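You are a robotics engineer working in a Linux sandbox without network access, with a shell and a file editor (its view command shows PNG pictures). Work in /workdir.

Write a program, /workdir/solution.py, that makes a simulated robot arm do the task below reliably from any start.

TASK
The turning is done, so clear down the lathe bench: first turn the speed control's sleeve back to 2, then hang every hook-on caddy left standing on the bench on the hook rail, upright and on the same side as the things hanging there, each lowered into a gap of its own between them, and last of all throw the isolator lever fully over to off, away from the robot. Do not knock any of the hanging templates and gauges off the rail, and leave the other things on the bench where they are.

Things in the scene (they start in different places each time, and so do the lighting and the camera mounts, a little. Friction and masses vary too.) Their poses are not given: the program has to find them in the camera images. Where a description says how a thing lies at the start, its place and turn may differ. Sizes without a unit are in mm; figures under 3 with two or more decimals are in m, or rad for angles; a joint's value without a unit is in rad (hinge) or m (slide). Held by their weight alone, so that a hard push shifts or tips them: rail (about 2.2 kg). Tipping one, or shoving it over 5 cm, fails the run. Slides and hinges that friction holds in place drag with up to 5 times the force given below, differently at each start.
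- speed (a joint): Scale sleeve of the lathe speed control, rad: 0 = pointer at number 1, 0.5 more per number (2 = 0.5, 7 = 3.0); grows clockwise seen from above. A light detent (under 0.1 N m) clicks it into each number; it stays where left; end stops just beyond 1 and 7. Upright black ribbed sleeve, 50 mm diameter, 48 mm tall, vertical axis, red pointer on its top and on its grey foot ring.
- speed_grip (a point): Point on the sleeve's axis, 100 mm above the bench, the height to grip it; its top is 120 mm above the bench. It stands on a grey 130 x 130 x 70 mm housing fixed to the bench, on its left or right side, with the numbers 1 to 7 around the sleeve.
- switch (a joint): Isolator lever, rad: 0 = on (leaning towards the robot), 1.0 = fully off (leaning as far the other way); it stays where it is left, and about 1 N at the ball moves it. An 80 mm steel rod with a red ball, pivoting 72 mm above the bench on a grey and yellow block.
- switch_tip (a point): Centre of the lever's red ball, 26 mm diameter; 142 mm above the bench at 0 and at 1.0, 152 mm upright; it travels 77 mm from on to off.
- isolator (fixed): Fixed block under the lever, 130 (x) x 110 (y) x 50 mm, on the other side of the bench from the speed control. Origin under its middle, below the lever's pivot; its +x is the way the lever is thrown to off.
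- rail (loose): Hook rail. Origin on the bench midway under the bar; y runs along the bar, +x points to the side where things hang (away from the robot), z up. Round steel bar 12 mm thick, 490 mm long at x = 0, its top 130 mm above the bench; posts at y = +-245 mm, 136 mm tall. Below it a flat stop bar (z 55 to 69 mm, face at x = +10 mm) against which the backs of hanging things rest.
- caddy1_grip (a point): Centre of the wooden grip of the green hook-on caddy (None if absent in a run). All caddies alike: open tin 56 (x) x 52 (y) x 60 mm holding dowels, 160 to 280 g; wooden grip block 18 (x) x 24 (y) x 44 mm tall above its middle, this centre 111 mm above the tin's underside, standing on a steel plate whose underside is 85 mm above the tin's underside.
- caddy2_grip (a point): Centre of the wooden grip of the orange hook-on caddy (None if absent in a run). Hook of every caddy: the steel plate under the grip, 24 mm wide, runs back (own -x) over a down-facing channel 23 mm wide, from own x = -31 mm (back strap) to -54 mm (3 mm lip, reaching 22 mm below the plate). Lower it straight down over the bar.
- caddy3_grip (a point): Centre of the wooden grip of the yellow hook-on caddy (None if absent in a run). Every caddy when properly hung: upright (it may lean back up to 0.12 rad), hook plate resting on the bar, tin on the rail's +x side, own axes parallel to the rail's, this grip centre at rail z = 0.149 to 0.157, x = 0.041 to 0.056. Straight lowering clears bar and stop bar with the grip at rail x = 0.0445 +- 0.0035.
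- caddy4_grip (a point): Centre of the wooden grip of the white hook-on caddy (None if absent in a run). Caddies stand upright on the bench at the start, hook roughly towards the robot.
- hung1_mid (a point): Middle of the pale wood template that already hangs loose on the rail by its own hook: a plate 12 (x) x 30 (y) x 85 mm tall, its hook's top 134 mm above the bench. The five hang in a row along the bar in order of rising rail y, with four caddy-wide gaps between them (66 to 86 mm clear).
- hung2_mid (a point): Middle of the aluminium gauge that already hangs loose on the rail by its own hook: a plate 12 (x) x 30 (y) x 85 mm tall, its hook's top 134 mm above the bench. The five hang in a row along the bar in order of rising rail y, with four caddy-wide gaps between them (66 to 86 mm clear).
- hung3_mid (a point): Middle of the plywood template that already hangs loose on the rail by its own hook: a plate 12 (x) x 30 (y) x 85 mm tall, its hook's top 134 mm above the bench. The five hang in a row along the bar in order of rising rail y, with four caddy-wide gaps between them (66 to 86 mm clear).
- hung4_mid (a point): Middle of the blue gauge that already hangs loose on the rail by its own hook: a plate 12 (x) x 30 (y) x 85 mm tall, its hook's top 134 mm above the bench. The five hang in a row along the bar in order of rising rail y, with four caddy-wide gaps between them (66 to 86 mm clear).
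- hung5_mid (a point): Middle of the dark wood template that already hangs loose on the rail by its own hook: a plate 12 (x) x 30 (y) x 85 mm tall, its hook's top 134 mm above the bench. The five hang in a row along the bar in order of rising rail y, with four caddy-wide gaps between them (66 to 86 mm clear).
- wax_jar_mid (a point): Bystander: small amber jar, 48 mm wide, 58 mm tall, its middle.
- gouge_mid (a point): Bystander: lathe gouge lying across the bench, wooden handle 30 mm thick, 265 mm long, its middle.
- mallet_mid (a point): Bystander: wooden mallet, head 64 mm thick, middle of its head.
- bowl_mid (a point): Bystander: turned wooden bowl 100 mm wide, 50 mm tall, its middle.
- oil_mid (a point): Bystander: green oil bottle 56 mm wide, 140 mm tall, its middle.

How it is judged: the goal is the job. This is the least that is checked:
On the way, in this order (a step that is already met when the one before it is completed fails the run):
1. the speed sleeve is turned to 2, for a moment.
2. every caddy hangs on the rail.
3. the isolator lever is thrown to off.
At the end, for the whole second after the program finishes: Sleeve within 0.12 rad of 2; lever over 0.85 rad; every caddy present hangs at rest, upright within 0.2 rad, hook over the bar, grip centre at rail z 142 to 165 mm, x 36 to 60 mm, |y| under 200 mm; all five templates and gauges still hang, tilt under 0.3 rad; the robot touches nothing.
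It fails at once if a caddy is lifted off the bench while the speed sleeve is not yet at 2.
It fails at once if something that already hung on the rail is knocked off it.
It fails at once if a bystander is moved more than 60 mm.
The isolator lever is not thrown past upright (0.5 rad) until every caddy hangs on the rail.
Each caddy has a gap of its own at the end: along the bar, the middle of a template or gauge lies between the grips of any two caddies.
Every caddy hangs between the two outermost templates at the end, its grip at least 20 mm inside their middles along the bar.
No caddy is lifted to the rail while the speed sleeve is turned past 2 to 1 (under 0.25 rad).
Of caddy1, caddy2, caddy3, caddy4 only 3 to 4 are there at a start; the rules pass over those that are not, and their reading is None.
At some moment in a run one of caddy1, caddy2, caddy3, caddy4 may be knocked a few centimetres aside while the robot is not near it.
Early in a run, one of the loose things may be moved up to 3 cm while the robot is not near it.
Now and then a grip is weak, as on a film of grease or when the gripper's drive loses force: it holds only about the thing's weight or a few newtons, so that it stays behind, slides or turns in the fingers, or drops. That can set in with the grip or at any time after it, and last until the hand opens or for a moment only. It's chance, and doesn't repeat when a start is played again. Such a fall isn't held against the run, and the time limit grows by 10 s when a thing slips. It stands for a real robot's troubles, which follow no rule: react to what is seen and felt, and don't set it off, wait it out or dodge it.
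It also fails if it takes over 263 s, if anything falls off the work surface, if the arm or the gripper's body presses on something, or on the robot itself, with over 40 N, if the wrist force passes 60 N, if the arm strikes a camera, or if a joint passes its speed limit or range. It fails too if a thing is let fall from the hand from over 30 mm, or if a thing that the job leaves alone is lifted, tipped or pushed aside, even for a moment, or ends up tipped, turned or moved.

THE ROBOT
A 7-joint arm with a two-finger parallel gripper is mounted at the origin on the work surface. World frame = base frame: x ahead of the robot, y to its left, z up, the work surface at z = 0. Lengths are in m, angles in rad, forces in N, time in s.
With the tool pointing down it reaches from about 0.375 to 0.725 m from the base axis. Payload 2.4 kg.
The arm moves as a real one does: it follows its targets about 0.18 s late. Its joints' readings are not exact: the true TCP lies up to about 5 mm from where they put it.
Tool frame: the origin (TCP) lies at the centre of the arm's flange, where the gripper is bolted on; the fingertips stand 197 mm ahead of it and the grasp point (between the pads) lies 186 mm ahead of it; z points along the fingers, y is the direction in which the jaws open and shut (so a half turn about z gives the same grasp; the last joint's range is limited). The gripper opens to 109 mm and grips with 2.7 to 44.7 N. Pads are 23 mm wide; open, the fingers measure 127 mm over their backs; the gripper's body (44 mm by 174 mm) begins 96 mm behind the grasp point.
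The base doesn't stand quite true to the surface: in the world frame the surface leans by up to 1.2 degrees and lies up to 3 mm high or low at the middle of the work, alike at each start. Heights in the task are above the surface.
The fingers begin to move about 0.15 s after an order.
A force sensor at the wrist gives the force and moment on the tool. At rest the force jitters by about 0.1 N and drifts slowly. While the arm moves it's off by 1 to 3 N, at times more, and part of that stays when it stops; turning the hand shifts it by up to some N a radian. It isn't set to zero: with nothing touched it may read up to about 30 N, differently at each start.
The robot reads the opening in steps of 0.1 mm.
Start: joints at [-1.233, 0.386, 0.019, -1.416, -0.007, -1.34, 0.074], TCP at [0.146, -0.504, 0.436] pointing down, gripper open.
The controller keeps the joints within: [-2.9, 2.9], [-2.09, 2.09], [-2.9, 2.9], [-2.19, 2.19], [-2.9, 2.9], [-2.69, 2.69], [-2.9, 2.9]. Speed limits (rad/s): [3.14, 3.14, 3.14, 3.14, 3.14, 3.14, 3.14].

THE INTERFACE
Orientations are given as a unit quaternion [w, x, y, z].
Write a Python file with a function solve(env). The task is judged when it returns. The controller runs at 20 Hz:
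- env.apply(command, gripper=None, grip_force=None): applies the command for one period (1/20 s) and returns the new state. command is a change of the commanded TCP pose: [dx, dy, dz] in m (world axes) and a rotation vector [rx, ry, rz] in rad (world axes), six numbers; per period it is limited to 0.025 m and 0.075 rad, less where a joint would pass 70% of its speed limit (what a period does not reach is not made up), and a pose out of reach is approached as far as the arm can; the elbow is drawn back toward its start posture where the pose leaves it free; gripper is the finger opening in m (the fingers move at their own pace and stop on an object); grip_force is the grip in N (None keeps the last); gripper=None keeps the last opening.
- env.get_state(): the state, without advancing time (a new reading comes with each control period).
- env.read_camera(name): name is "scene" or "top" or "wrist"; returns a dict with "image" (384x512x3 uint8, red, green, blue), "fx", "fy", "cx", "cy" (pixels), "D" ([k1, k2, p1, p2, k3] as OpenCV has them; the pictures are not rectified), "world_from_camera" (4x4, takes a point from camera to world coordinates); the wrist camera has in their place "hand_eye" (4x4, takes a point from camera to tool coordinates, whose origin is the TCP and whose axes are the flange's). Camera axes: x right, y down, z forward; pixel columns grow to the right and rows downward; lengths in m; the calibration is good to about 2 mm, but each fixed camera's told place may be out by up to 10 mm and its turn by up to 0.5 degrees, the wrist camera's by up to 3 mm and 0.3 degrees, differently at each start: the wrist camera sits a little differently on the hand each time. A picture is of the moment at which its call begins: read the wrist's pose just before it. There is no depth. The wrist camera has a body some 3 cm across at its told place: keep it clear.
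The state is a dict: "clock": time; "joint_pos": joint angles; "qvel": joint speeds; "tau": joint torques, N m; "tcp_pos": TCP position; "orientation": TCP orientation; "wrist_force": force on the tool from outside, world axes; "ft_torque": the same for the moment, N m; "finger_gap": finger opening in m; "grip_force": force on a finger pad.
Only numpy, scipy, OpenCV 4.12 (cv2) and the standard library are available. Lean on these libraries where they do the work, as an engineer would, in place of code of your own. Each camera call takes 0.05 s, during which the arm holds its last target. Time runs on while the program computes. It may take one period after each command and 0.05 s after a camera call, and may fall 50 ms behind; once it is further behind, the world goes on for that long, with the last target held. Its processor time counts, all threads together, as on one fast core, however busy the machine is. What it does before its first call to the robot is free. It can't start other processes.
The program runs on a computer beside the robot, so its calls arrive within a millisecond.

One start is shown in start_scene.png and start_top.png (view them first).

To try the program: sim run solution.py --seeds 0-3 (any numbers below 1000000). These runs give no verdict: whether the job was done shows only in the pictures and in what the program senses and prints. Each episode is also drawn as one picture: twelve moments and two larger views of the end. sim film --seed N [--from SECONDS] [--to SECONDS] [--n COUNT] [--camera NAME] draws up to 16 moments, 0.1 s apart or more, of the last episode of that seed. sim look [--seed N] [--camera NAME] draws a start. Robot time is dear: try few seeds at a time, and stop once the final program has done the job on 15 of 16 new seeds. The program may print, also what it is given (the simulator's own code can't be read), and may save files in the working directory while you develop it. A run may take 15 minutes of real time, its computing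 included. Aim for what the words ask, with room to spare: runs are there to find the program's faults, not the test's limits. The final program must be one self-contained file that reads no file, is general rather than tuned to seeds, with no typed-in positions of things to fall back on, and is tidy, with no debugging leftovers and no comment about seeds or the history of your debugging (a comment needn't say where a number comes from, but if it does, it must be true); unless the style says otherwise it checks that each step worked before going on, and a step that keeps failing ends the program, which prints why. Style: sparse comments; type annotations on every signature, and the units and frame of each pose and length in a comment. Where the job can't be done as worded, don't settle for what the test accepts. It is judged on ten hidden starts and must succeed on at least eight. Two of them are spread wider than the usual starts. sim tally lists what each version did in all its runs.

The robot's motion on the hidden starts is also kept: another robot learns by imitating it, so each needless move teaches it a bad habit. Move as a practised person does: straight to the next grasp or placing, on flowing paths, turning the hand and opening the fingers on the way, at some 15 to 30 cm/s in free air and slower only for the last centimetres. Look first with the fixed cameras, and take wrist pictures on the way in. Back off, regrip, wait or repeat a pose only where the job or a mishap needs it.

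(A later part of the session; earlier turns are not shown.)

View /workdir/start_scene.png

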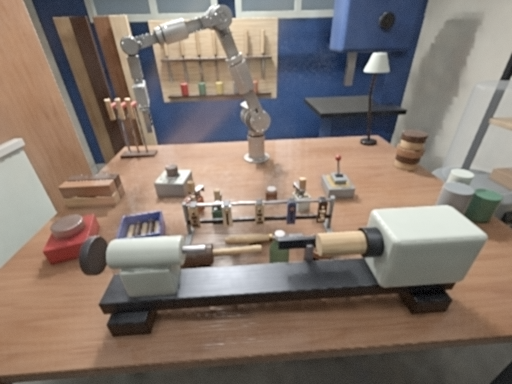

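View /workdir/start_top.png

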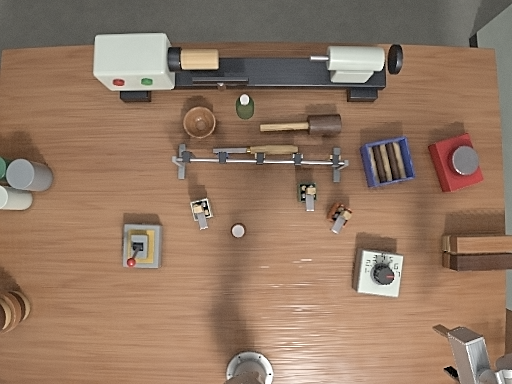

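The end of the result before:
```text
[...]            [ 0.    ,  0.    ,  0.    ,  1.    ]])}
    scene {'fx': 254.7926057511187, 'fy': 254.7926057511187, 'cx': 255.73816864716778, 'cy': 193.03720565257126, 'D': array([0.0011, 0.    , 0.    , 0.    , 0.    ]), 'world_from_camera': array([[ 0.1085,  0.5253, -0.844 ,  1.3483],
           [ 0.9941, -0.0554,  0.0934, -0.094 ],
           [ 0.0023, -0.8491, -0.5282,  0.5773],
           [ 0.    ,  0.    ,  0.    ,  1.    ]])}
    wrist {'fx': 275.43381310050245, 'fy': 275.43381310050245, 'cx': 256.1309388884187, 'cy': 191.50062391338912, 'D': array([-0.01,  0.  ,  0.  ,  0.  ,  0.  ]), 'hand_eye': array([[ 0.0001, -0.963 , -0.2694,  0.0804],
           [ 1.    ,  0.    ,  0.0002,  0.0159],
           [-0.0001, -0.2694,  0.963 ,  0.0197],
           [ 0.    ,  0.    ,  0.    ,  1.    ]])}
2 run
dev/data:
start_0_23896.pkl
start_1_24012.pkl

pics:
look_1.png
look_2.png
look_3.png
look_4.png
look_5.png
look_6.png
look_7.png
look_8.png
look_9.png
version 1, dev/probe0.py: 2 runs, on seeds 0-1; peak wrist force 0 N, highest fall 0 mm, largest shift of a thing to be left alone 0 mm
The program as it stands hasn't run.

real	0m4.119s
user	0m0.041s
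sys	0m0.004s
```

```bash
cd /workdir; mkdir -p dev/looks; for s in $(seq 100 159); do p=$(sim look --seed $s --camera top | awk '{print $2}'); mv $p dev/looks/top_$s.png; done; for i in 1 2 3 4 5 6; do cp pics/look_$i.png dev/looks/top_$((i-1)).png; done
python3 -c "
import cv2,numpy as np
c=[cv2.imread(f'dev/looks/top_{s}.png')[70:340,60:460] for s in range(100,124)]
cv2.imwrite('dev/a.png',np.vstack([np.hstack(c[i:i+4]) for i in range(0,24,4)]))
import pickle,glob
d=pickle.load(open(glob.glob('dev/data/start_0*')[0],'rb'))['top']
K=np.array([[d['fx'],0,d['cx']],[0,d['fy'],d['cy']],[0,0,1]]);T=d['world_from_camera']
def bp(u,v,z):
    u=u/2+70;v=v/2+70
    n=cv2.undistortPoints(np.array([[[u,v]]],float),K,d['D'])[0,0];r=T[:3,:3]@[*n,1];return np.round(T[:3,3]+r*(z-T[2,3])/r[2],3)
for n,a in dict(dial=(631,332,.12),ball=(128,212,.142),g=(168,297,.133),o=(267,297,.133),y=(324,259,.133),w=(405,314,.133),r1=(212,208,.136),r2=(558,206,.136),oil=(314,78,.14)).items(): print(n,bp(*a))
"
```

View /workdir/dev/a.png

```text
dial [ 0.448 -0.406  0.12 ]
ball [0.624 0.304 0.142]
g [0.505 0.249 0.133]
o [0.504 0.11  0.133]
y [0.556 0.03  0.133]
w [ 0.479 -0.082  0.133]
r1 [0.629 0.187 0.136]
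r2 [ 0.628 -0.3    0.136]
oil [0.813 0.043 0.14 ]
```

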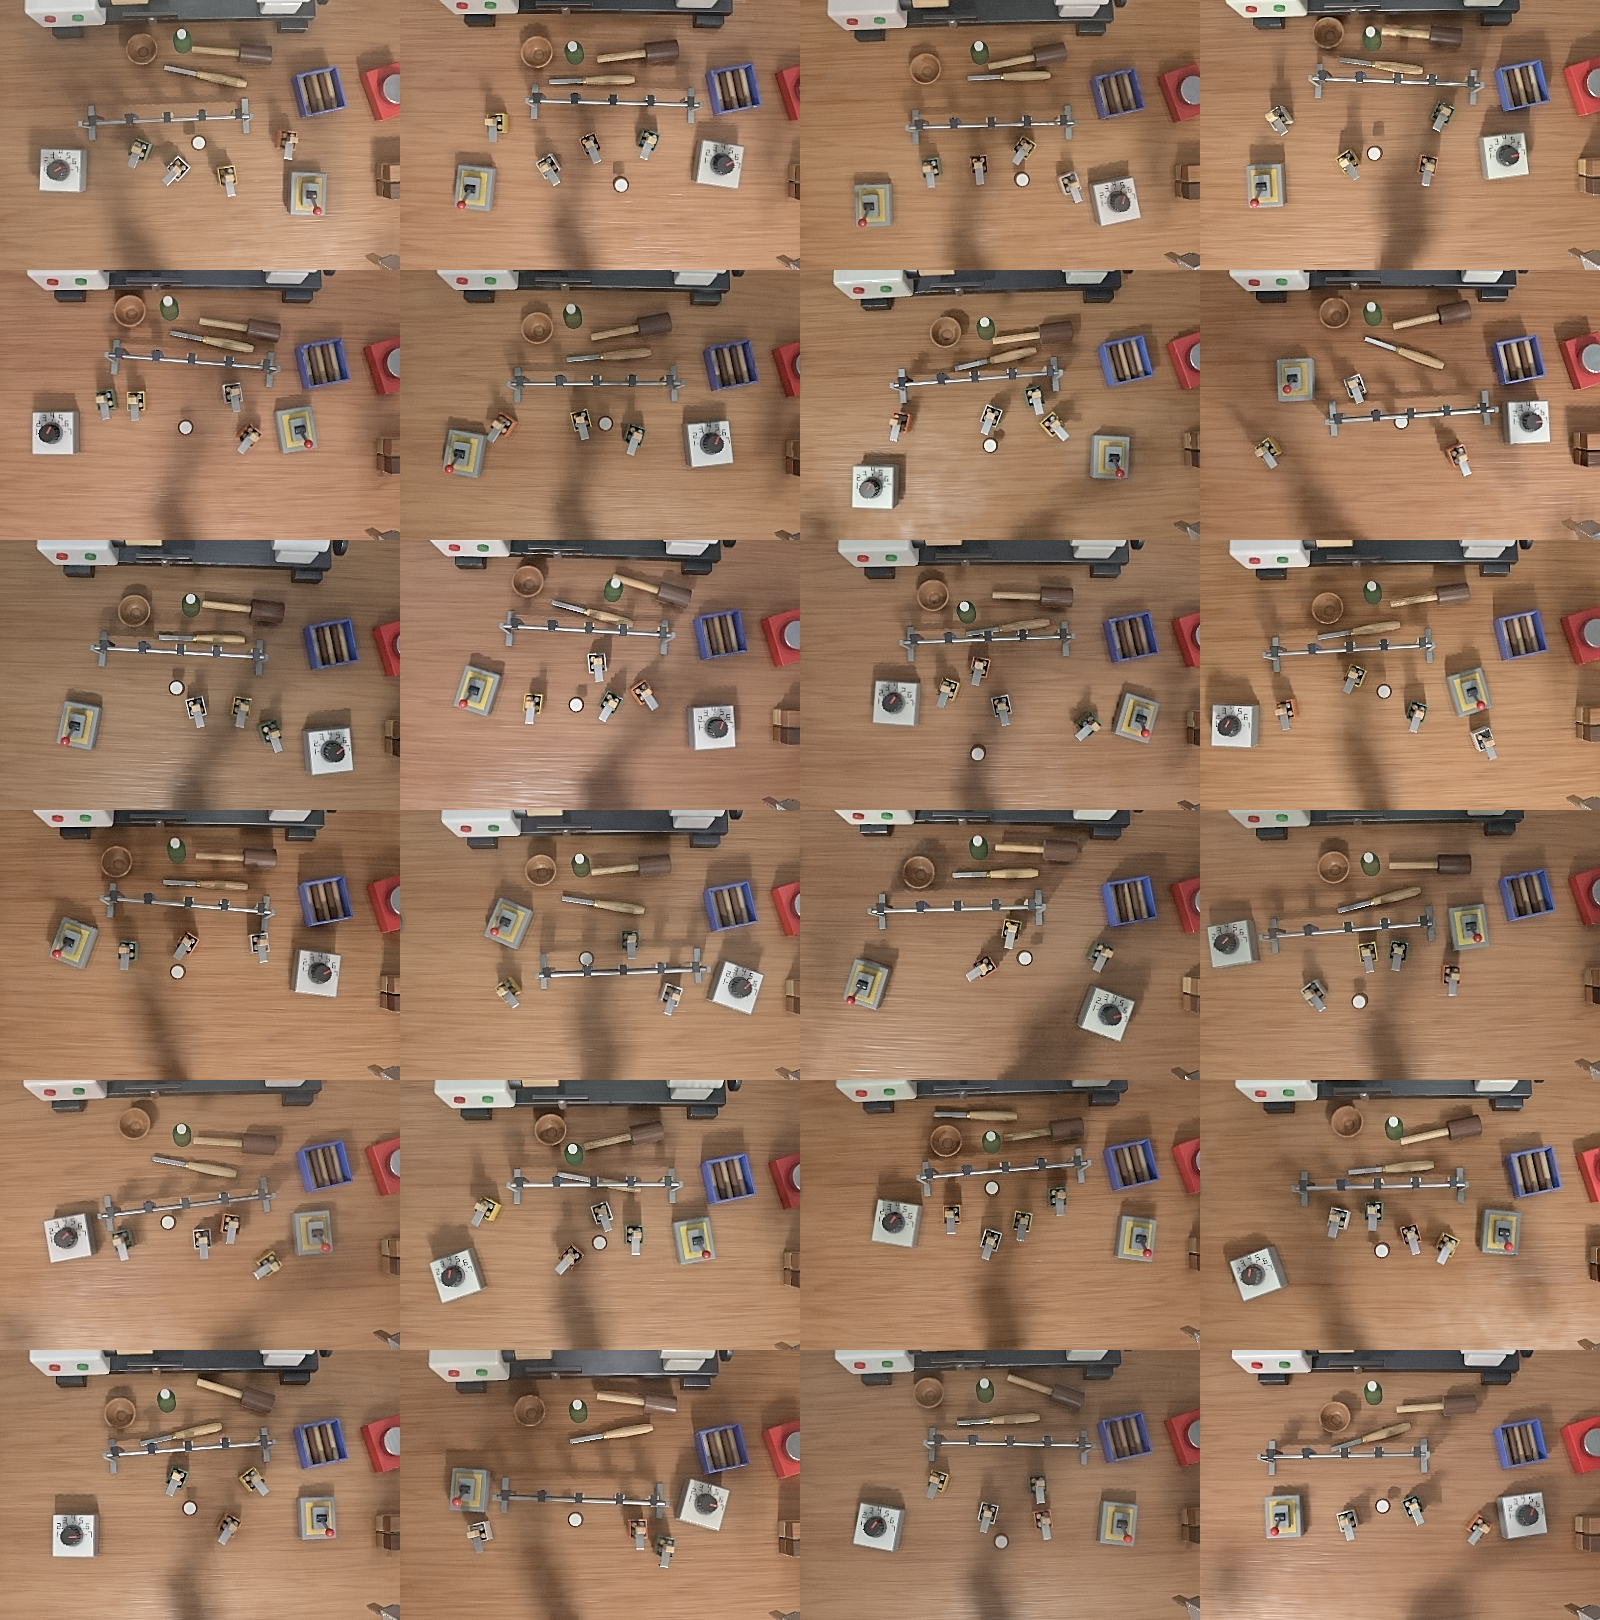

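```bash
cd /workdir; cat > dev/probe1.py <<'E'
import numpy as np, pickle
from scipy.spatial.transform import Rotation as R
def Rt(yaw): return R.from_euler('z',yaw)*R.from_euler('x',np.pi)
def solve(env):
    s=env.get_state(); log=[]; pics=[]
    def pic(n,tag):
        st=env.get_state(); c=env.read_camera(n); pics.append((tag,n,st,c))
    pic('top','start'); pic('scene','start')
    p=np.array(s['tcp_pos']); q=s['orientation']; rot=R.from_quat([*q[1:],q[0]])
    m=rot.as_matrix(); cur=np.array([np.hypot(*p[:2]),np.arctan2(p[1],p[0]),p[2],np.arctan2(m[1,0],m[0,0])])
    def go(x,y,z,yaw,tag,g=None,shots=0):
        nonlocal p,rot,cur
        goal=np.array([np.hypot(x,y),np.arctan2(y,x),z+.186,yaw]); d=goal-cur
        T=max(.6,np.linalg.norm(d[:3]*[1,.55,1])/.2,abs(d[3])/.75); n=int(T*20)
        for i in range(1,n+9):
            u=min(1,i/n); c=cur+d*(10*u**3-15*u**4+6*u**5)
            P=np.array([c[0]*np.cos(c[1]),c[0]*np.sin(c[1]),c[2]]); Q=Rt(c[3])
            st=env.apply(np.r_[P-p,(Q*rot.inv()).as_rotvec()],gripper=g); p=P; rot=Q
            log.append((P,c[3],st))
            if shots and i<n and i%shots==0: pic('wrist',tag+'_mv')
        cur=goal; pic('wrist',tag)
        print(tag,np.round((st['tcp_pos']-P)*1000,1),np.round(st['joint_pos'],2),np.round(st['wrist_force'],1))
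    go(.448,-.406,.22,-.4,'dial22',shots=10)
    go(.448,-.406,.15,-.4,'dial15')
    go(.479,-.082,.24,2.1,'w24',.05,shots=16)
    go(.479,-.082,.16,2.1,'w16')
    go(.556,.03,.22,1.5,'y22')
    go(.556,.03,.16,1.5,'y16')
    go(.673,-.22,.27,1.57,'rail27a')
    go(.673,.1,.27,1.57,'rail27b',shots=8)
    go(.673,.1,.18,1.57,'rail18')
    go(.505,.249,.22,1.4,'g22')
    go(.6,.304,.24,1.4,'iso24',0.0)
    go(.6,.304,.19,0,'iso19')
    pic('top','end')
    pickle.dump((log,pics),open('/workdir/dev/data/probe1.pkl','wb'))
E
sim run dev/probe1.py --seeds 0; python3 -c "
import cv2,numpy as np,pickle
log,pics=pickle.load(open('dev/data/probe1.pkl','rb'))
c=[]
for t,n,s,p in pics:
    if n=='wrist' and not t.endswith('mv'):
        i=p['image'][:,:,::-1].copy();cv2.putText(i,t,(5,20),0,.7,(0,255,255),2);c.append(i)
cv2.imwrite('dev/a.png',np.vstack([np.hstack(c[i:i+3]) for i in range(0,12,3)]))
"
```

View /workdir/dev/a.png

```text
seed 0: ran (21.5 s)
  peaks (forces smoothed over 0.04 s; joint_speed as a share of its limit): {'wrist_N': 2.47, 'joint_speed': 0.53}
  printed:
    dial22 [-2.6 -2.9  1.3] [-0.82  0.54  0.24 -1.24 -0.13 -1.37 -0.18] [ -2.1   9.5 -19.8]
    dial15 [-0.2 -0.4  1.7] [-0.77  0.59  0.17 -1.35 -0.1  -1.2  -0.2 ] [ -1.1   9.6 -19.6]
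    w24 [-1.1 -1.4  2.2] [-0.37  0.27  0.35 -1.61 -0.09 -1.28 -2.1 ] [  4.8  -5.5 -19.6]
    w16 [-0.1 -0.1  1.7] [-0.26  0.35  0.22 -1.74 -0.08 -1.06 -2.12] [  5.   -6.1 -19.3]
    y22 [-0.7  0.   0.9] [ 0.05  0.45  0.11 -1.39 -0.05 -1.3  -1.34] [ -0.3  -4.6 -19.8]
    y16 [-0.1 -0.3  1.6] [ 0.07  0.5   0.07 -1.49 -0.04 -1.15 -1.35] [ -0.   -4.4 -19.6]
    rail27a [-0.4  0.   1.2] [-0.32  0.84  0.19 -0.54 -0.14 -1.77 -1.79] [  0.6  -4.6 -19.7]
    rail27b [ 0.2 -2.8  1.1] [ 0.14  0.74  0.17 -0.74 -0.11 -1.67 -1.32] [  0.4  -4.6 -19.6]
    rail18 [-0.4 -0.4  2.5] [ 0.14  0.75  0.13 -0.97 -0.09 -1.42 -1.32] [  0.4  -4.8 -19.4]
    g22 [ 0.2 -0.7  0.8] [ 0.49  0.48  0.04 -1.36 -0.02 -1.31 -0.86] [ -1.1  -3.7 -19.7]
    iso24 [-1.  -0.7  2. ] [ 0.47  0.72  0.12 -0.87 -0.08 -1.55 -0.84] [ -1.   -3.7 -19.6]
    iso19 [ 0.1  0.2 -0.6] [ 0.55  0.77 -0.07 -0.95  0.05 -1.43  0.49] [ -3.5   7.  -19.5]
seed 0 drawn, picture: /workdir/pics/film_3_0.png
1 run
```

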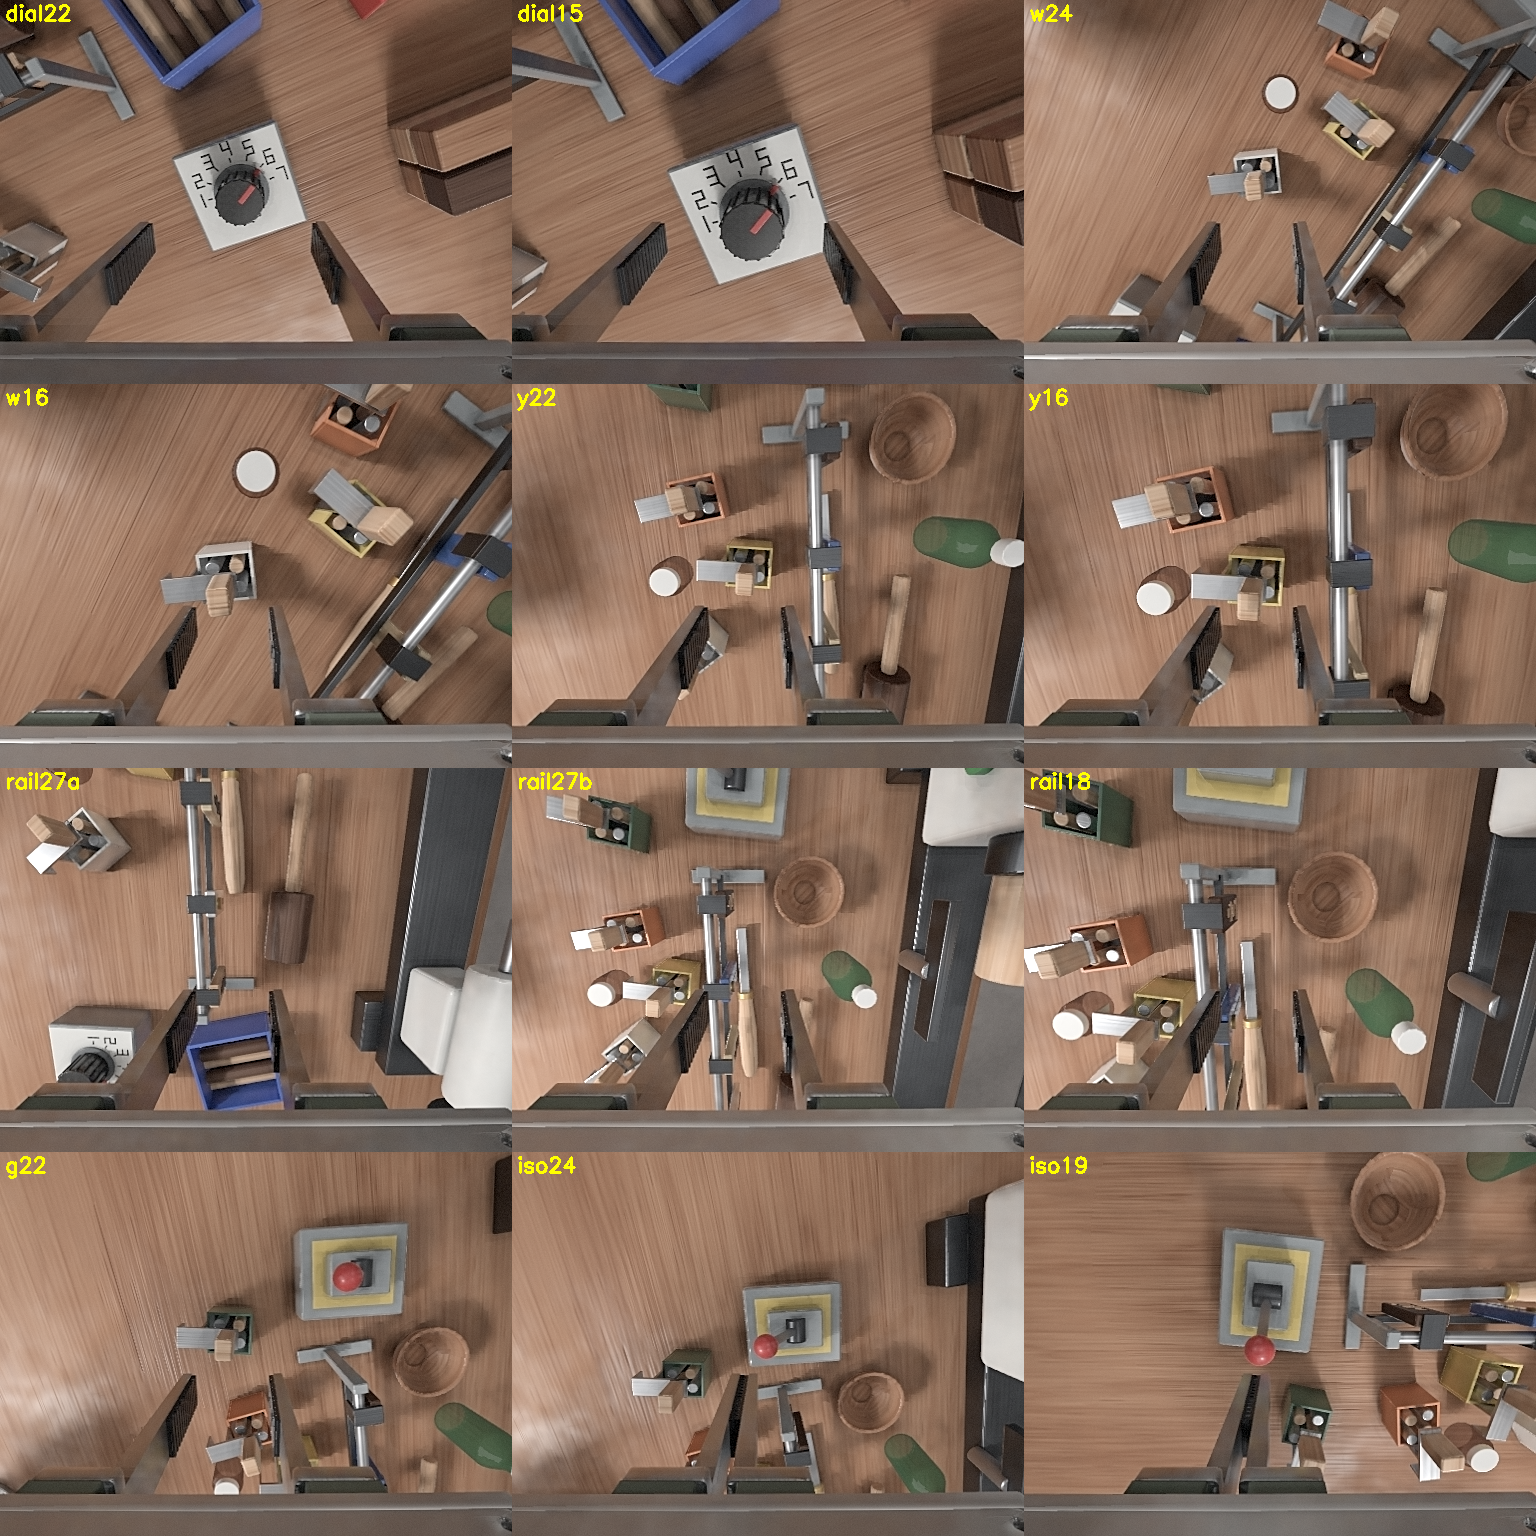

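```bash
cd /workdir; python3 -c "
import cv2,numpy as np,pickle
log,pics=pickle.load(open('dev/data/probe1.pkl','rb'))
D={t:p['image'][:,:,::-1] for t,n,s,p in pics if n=='wrist'}
def z(t,x,y,w=128): return cv2.resize(D[t][y:y+w,x:x+w],(512,512),interpolation=cv2.INTER_CUBIC)
c=[z('w16',145,130),z('y16',150,135),z('w16',295,65),z('rail27a',15,5),z('rail18',130,70),z('y16',260,0),z('dial15',155,115,180),z('iso19',175,65,160),z('g22',280,170)]
cv2.imwrite('dev/a.png',np.vstack([np.hstack(c[i:i+3]) for i in range(0,9,3)]))
from scipy.spatial.transform import Rotation as R
np.set_printoptions(precision=4,suppress=True,linewidth=160)
for P,y,s in log[:50]:
    q=s['orientation'];r=R.from_quat([*q[1:],q[0]])
    print(round(s['clock'],2),P,s['tcp_pos']-P,(r*(R.from_euler('z',y)*R.from_euler('x',np.pi)).inv()).as_rotvec(),np.round(r.inv().apply(s['wrist_force']),1))
"
```

View /workdir/dev/a.png

View /workdir/pics/film_3_0.png

```text
0.15 [ 0.1468 -0.5038  0.4346] [-0.0001  0.      0.    ] [ 0.0023 -0.0031 -0.0003] [-9.6 -9.  19.7]
0.2 [ 0.1474 -0.5038  0.4346] [-0.0007  0.      0.0001] [ 0.0023 -0.003  -0.0021] [-9.6 -8.9 19.9]
0.25 [ 0.149  -0.5038  0.4344] [-0.0024 -0.0001  0.0003] [ 0.0018 -0.0017 -0.0065] [-9.4 -8.9 19.7]
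0.3 [ 0.152  -0.5037  0.4341] [-0.0053 -0.0001  0.0007] [ 0.0012 -0.0002 -0.0143] [-9.4 -8.6 19.6]
0.35 [ 0.1565 -0.5036  0.4337] [-0.0092 -0.0001  0.0011] [ 0.0007  0.001  -0.0258] [-9.9 -9.1 19.4]
0.4 [ 0.1627 -0.5034  0.4331] [-0.0143 -0.0001  0.002 ] [ 0.0004  0.0024 -0.0405] [-9.6 -8.3 19.4]
0.45 [ 0.1707 -0.5029  0.4324] [-0.0199 -0.      0.0034] [ 0.0008  0.0037 -0.0554] [-9.4 -8.8 19.1]
0.5 [ 0.1806 -0.5022  0.4314] [-0.0254 -0.0006  0.0045] [-0.0011  0.0034 -0.0711] [-9.5 -8.5 19.1]
0.55 [ 0.1922 -0.5012  0.4303] [-0.0309 -0.0015  0.0053] [-0.0021  0.0031 -0.0872] [-9.9 -8.5 20.6]
0.6 [ 0.2056 -0.4996  0.4291] [-0.0365 -0.0029  0.0057] [-0.0027  0.003  -0.1033] [-9.5 -7.8 19.6]
0.7 [ 0.2204 -0.4975  0.4277] [-0.0316 -0.0038  0.0048] [-0.0037  0.0012 -0.0902] [-9.3 -8.4 19.8]
0.75 [ 0.2366 -0.4947  0.4262] [-0.038  -0.0057  0.0054] [-0.006   0.0001 -0.1097] [-8.2 -7.5 18.8]
0.8 [ 0.2538 -0.4911  0.4246] [-0.0456 -0.0082  0.006 ] [-0.0049  0.0009 -0.1314] [-9.4 -8.8 20.1]
0.85 [ 0.2718 -0.4867  0.4229] [-0.0537 -0.0114  0.0065] [-0.004   0.0042 -0.1525] [-7.5 -8.  19.4]
0.9 [ 0.2902 -0.4816  0.4212] [-0.0597 -0.0147  0.007 ] [-0.0047  0.0069 -0.1677] [-8.2 -6.6 19.9]
0.95 [ 0.3087 -0.4757  0.4195] [-0.0621 -0.0175  0.0071] [-0.0043  0.005  -0.176 ] [-7.6 -7.6 20.6]
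1.0 [ 0.327  -0.4692  0.4177] [-0.0627 -0.0199  0.0072] [-0.0041  0.004  -0.1791] [-7.9 -9.3 20.6]
1.05 [ 0.3447 -0.4622  0.4161] [-0.0618 -0.022   0.0071] [-0.0041  0.0024 -0.1781] [-7.8 -9.  19.2]
1.1 [ 0.3616 -0.4548  0.4145] [-0.0598 -0.0238  0.007 ] [-0.0057 -0.0006 -0.1737] [-6.  -9.3 20.3]
1.15 [ 0.3773 -0.4473  0.413 ] [-0.0576 -0.025   0.0068] [-0.0053 -0.0007 -0.1671] [ -6.5 -10.   19.7]
1.25 [ 0.3917 -0.44    0.4116] [-0.0384 -0.0185  0.005 ] [-0.005  -0.0013 -0.1114] [-6.4 -9.1 19.8]
1.3 [ 0.4046 -0.4329  0.4103] [-0.0374 -0.0186  0.005 ] [-0.003  -0.0031 -0.1115] [-6.9 -9.9 20.1]
1.35 [ 0.4158 -0.4265  0.4092] [-0.0377 -0.0201  0.0051] [-0.0048 -0.0016 -0.1108] [-7.1 -9.4 21.2]
1.4 [ 0.4252 -0.4208  0.4083] [-0.0364 -0.0208  0.005 ] [-0.0049 -0.0017 -0.107 ] [ -6.7 -10.3  20.3]
1.45 [ 0.4329 -0.416   0.4075] [-0.0337 -0.0205  0.0046] [-0.0051 -0.0017 -0.0986] [-5.  -7.9 19.8]
1.5 [ 0.4388 -0.4122  0.4069] [-0.0295 -0.0187  0.0041] [-0.0055 -0.0011 -0.0861] [-5.9 -9.9 19.8]
1.55 [ 0.443  -0.4094  0.4065] [-0.0237 -0.0154  0.0036] [-0.0046 -0.0022 -0.0692] [-5.7 -9.7 19.3]
1.6 [ 0.4458 -0.4075  0.4062] [-0.0173 -0.0111  0.003 ] [-0.0044 -0.0016 -0.0515] [-5.7 -9.7 19.5]
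1.65 [ 0.4473 -0.4065  0.4061] [-0.0109 -0.0064  0.0025] [-0.0023 -0.0032 -0.0335] [ -4.3 -12.2  19. ]
1.7 [ 0.4479 -0.4061  0.406 ] [-0.0071 -0.004   0.0021] [-0.0034 -0.0017 -0.0208] [-5.  -9.  19.9]
1.8 [ 0.448 -0.406  0.406] [-0.0019 -0.0009  0.0016] [-0.0036 -0.0012 -0.0044] [-5.2 -9.1 19.9]
1.85 [ 0.448 -0.406  0.406] [-0.0009 -0.0004  0.0015] [-0.004  -0.0007 -0.0008] [-4.8 -9.1 19.9]
1.9 [ 0.448 -0.406  0.406] [-0.0006 -0.0004  0.0014] [-0.0049  0.0001  0.0008] [-4.9 -8.8 19.8]
1.95 [ 0.448 -0.406  0.406] [-0.0005 -0.0005  0.0014] [-0.005   0.0003  0.0011] [-4.8 -8.9 19.7]
2.0 [ 0.448 -0.406  0.406] [-0.0007 -0.0007  0.0014] [-0.0048  0.0003  0.0008] [-4.9 -8.6 19.6]
2.05 [ 0.448 -0.406  0.406] [-0.0009 -0.0011  0.0014] [-0.0047  0.0003  0.0001] [-4.8 -8.8 20. ]
2.1 [ 0.448 -0.406  0.406] [-0.0014 -0.0016  0.0013] [-0.0045  0.0003 -0.001 ] [-5.2 -8.7 19.7]
2.15 [ 0.448 -0.406  0.406] [-0.0019 -0.0022  0.0013] [-0.0044  0.0003 -0.0024] [-5.4 -8.9 20.3]
2.2 [ 0.448 -0.406  0.406] [-0.0026 -0.0029  0.0013] [-0.005   0.0011 -0.0044] [-5.7 -8.  19.8]
2.3 [ 0.448  -0.406   0.4056] [-0.0034 -0.003   0.0017] [-0.0046  0.0041 -0.0059] [-5.7 -8.5 19.6]
2.35 [ 0.448  -0.406   0.4035] [-0.003  -0.0023  0.0037] [-0.0031  0.005  -0.0046] [-5.6 -8.6 19.8]
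2.4 [ 0.448  -0.406   0.3988] [-0.0019 -0.0016  0.0082] [-0.0031  0.0031 -0.0023] [-5.4 -8.6 20.1]
2.45 [ 0.448  -0.406   0.3913] [-0.0003 -0.0008  0.0151] [-0.0037 -0.0004  0.0007] [-5.6 -8.9 19.4]
2.5 [ 0.448  -0.406   0.3817] [ 0.0013 -0.0002  0.0225] [-0.0062 -0.0049  0.0035] [-5.4 -8.1 19.1]
2.55 [ 0.448 -0.406  0.371] [0.0021 0.0005 0.0286] [-0.0067 -0.0057  0.0052] [-5.2 -8.6 19. ]
2.6 [ 0.448  -0.406   0.3603] [0.0024 0.0013 0.0326] [-0.0053 -0.0035  0.0065] [-5.2 -7.9 19.3]
2.65 [ 0.448  -0.406   0.3507] [0.0025 0.0019 0.0339] [-0.0035 -0.0012  0.0074] [-5.3 -9.  19.2]
2.7 [ 0.448  -0.406   0.3432] [0.0026 0.0018 0.0323] [-0.0036 -0.0011  0.0073] [-5.4 -9.1 20.4]
2.75 [ 0.448  -0.406   0.3385] [0.0025 0.0015 0.0278] [-0.0034 -0.001   0.0068] [-5.  -9.5 20.8]
2.8 [ 0.448  -0.406   0.3364] [0.0022 0.0012 0.0215] [-0.0029 -0.0006  0.006 ] [-4.3 -8.9 21.1]
```

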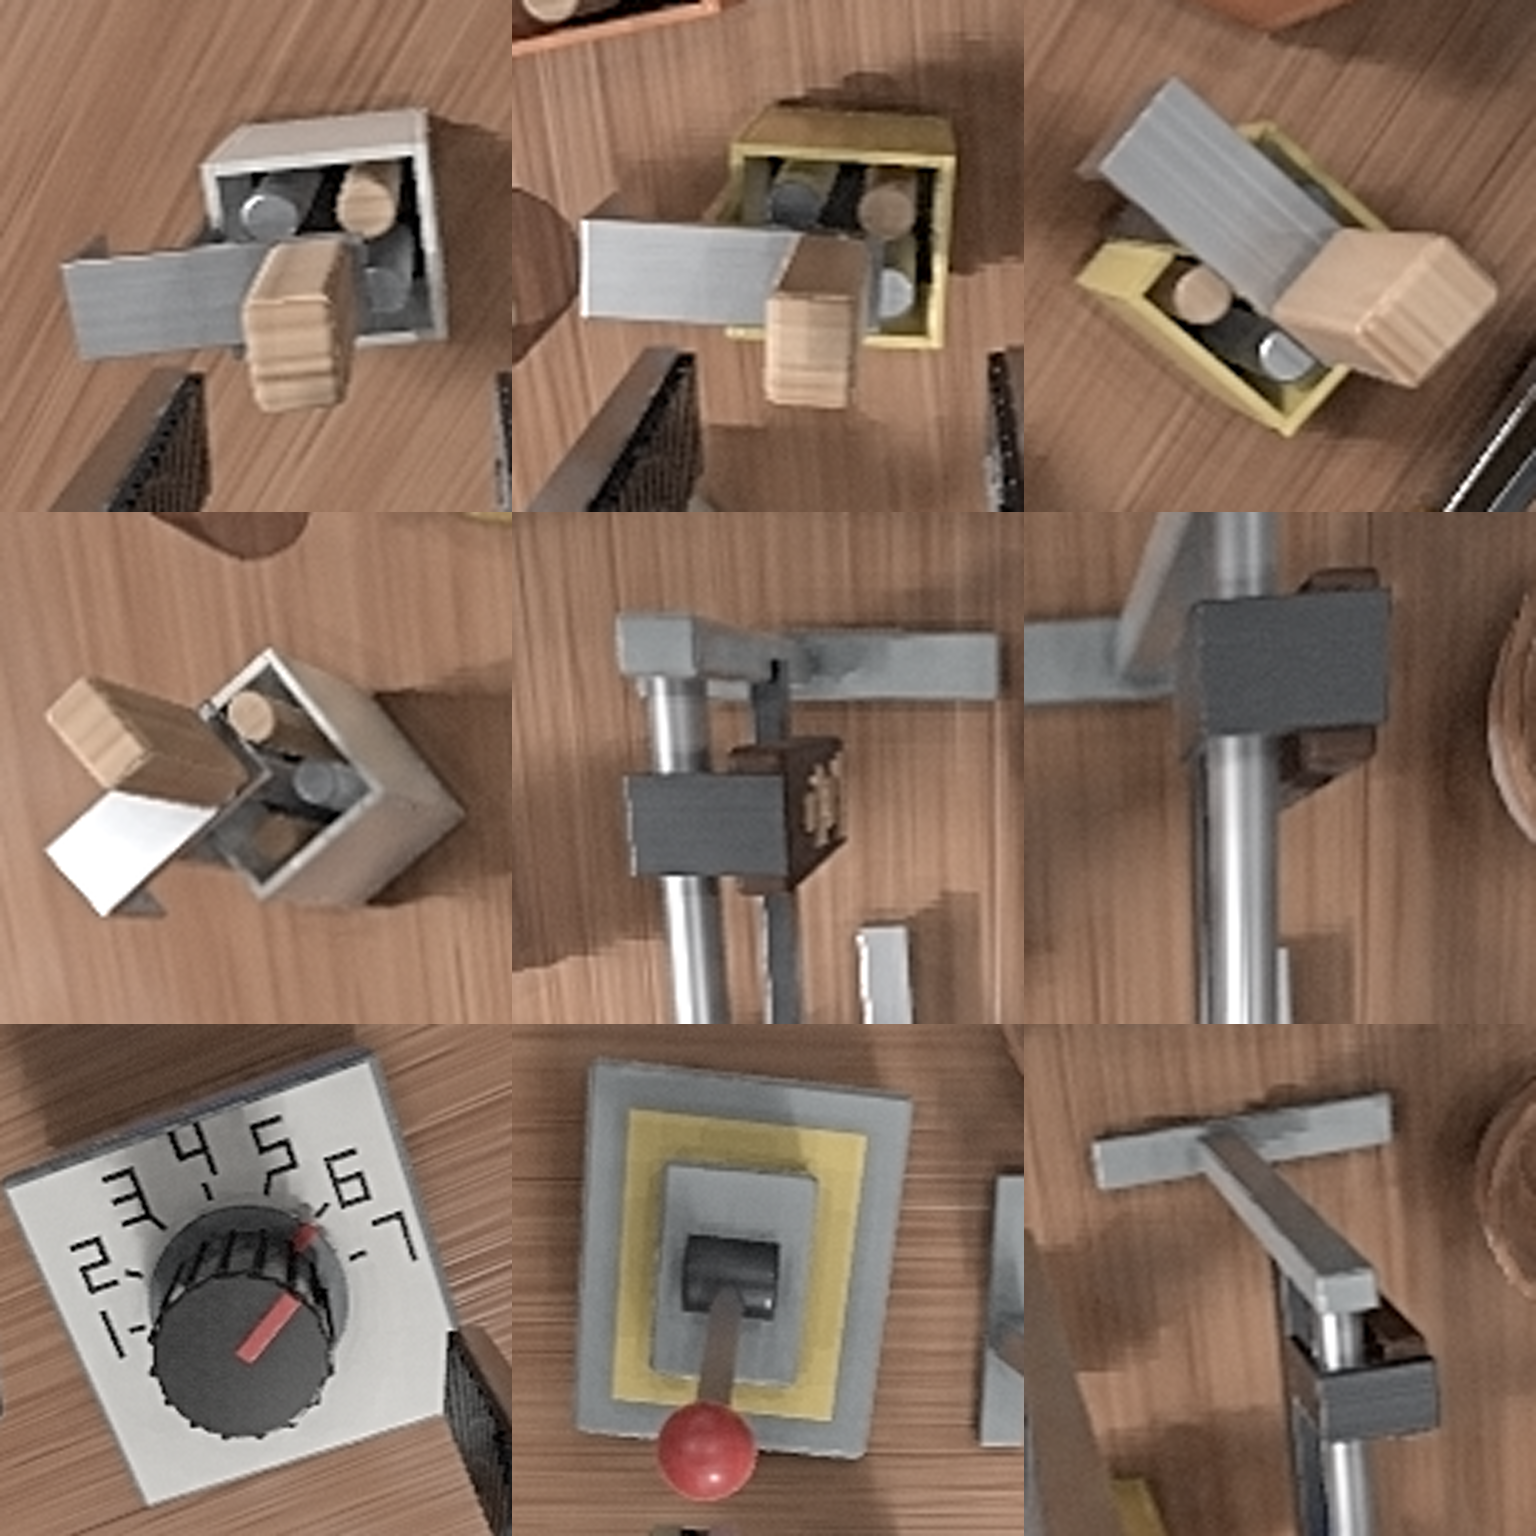

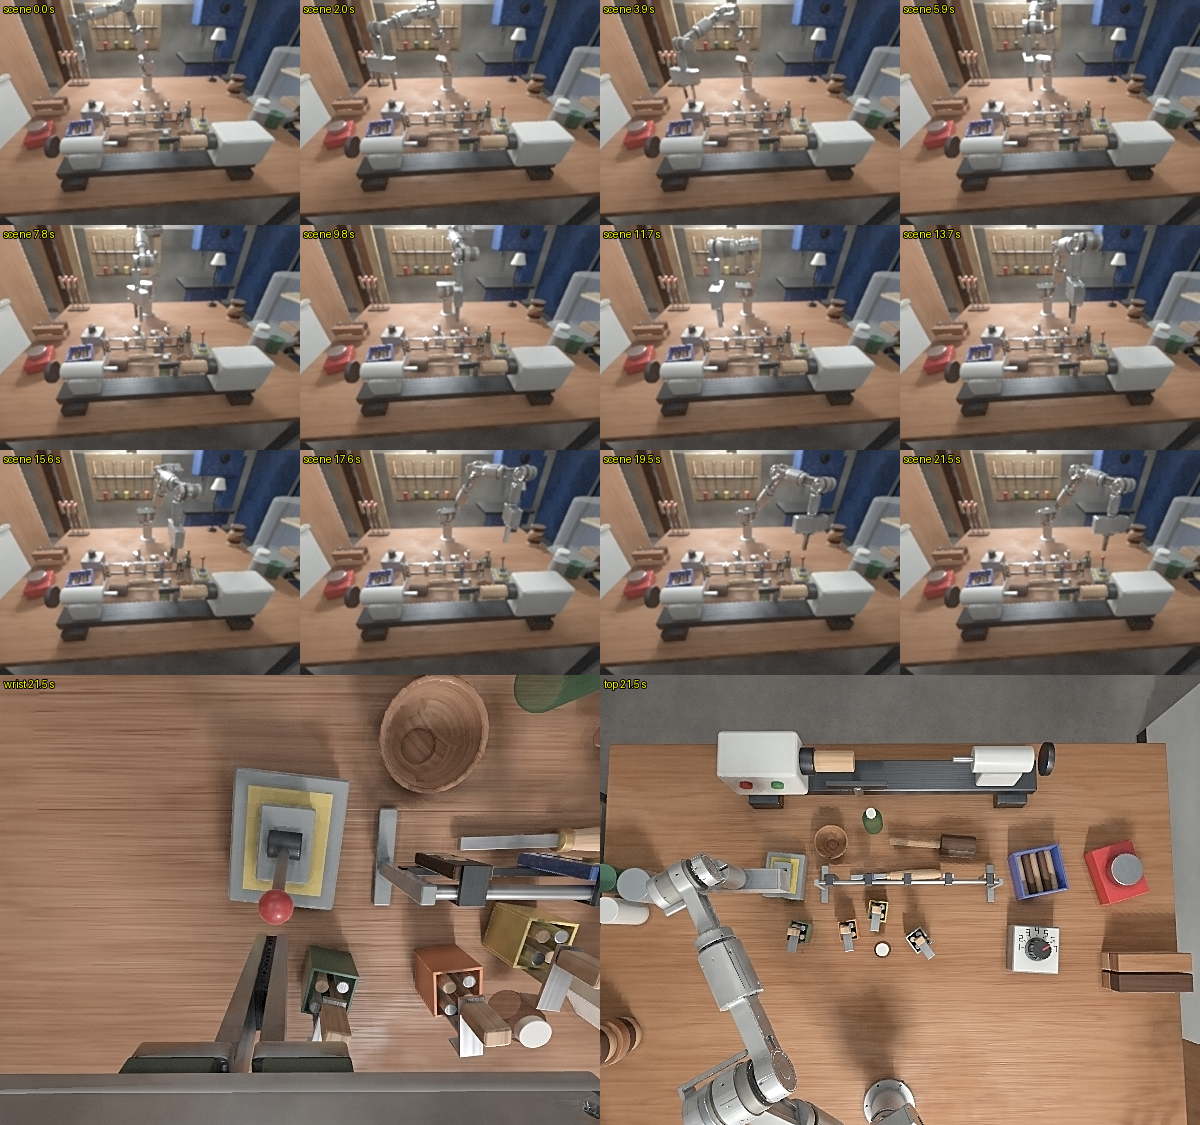

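```bash
cd /workdir; for s in $(seq 100 129); do p=$(sim look --seed $s --camera wrist | awk '{print $2}'); mv $p dev/looks/wrist_$s.png; done
python3 -c "
import cv2,numpy as np
c=[]
for s in (100,101,102,103):
    i=cv2.imread(f'dev/looks/wrist_{s}.png')
    c.append(np.hstack([cv2.resize(i[210:320,90:170],None,fx=5,fy=5,interpolation=cv2.INTER_CUBIC),cv2.resize(i[210:320,295:375],None,fx=5,fy=5,interpolation=cv2.INTER_CUBIC)]))
cv2.imwrite('dev/a.png',np.vstack([np.hstack(c[:2]),np.hstack(c[2:])]))
"
cat > dev/ortho.py <<'E'
import cv2,numpy as np,pickle
from scipy.spatial.transform import Rotation as R
log,pics=pickle.load(open('dev/data/probe1.pkl','rb'))
D={t:(s,p) for t,n,s,p in pics if n=='wrist'}
def ortho(t,cx,cy,z,half=.064):
    s,p=D[t];q=s['orientation'];T=np.eye(4);T[:3,:3]=R.from_quat([*q[1:],q[0]]).as_matrix();T[:3,3]=s['tcp_pos'];T=np.linalg.inv(T@p['hand_eye'])
    g=np.linspace(half,-half,512);X,Y=np.meshgrid(g,g,indexing='ij');P=np.stack([X+cx,Y+cy,0*X+z],-1)@T[:3,:3].T+T[:3,3]
    n=P[...,:2]/P[...,2:];n*=1+p['D'][0]*(n**2).sum(-1,keepdims=True)
    return cv2.remap(p['image'][:,:,::-1].copy(),(n*p['fx']+[p['cx'],p['cy']]).astype('f'),None,cv2.INTER_CUBIC)
c=[ortho('y16',.545,.035,.089),ortho('y16',.545,.035,.06),ortho('rail18',.63,.16,.134),ortho('rail18',.63,.19,.012),ortho('dial15',.448,-.406,.07,.08),ortho('iso19',.66,.304,.05,.08)]
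cv2.imwrite('dev/b.png',np.vstack([np.hstack(c[:3]),np.hstack(c[3:])]))
E
python3 dev/ortho.py
```

View /workdir/dev/a.png

View /workdir/dev/b.png

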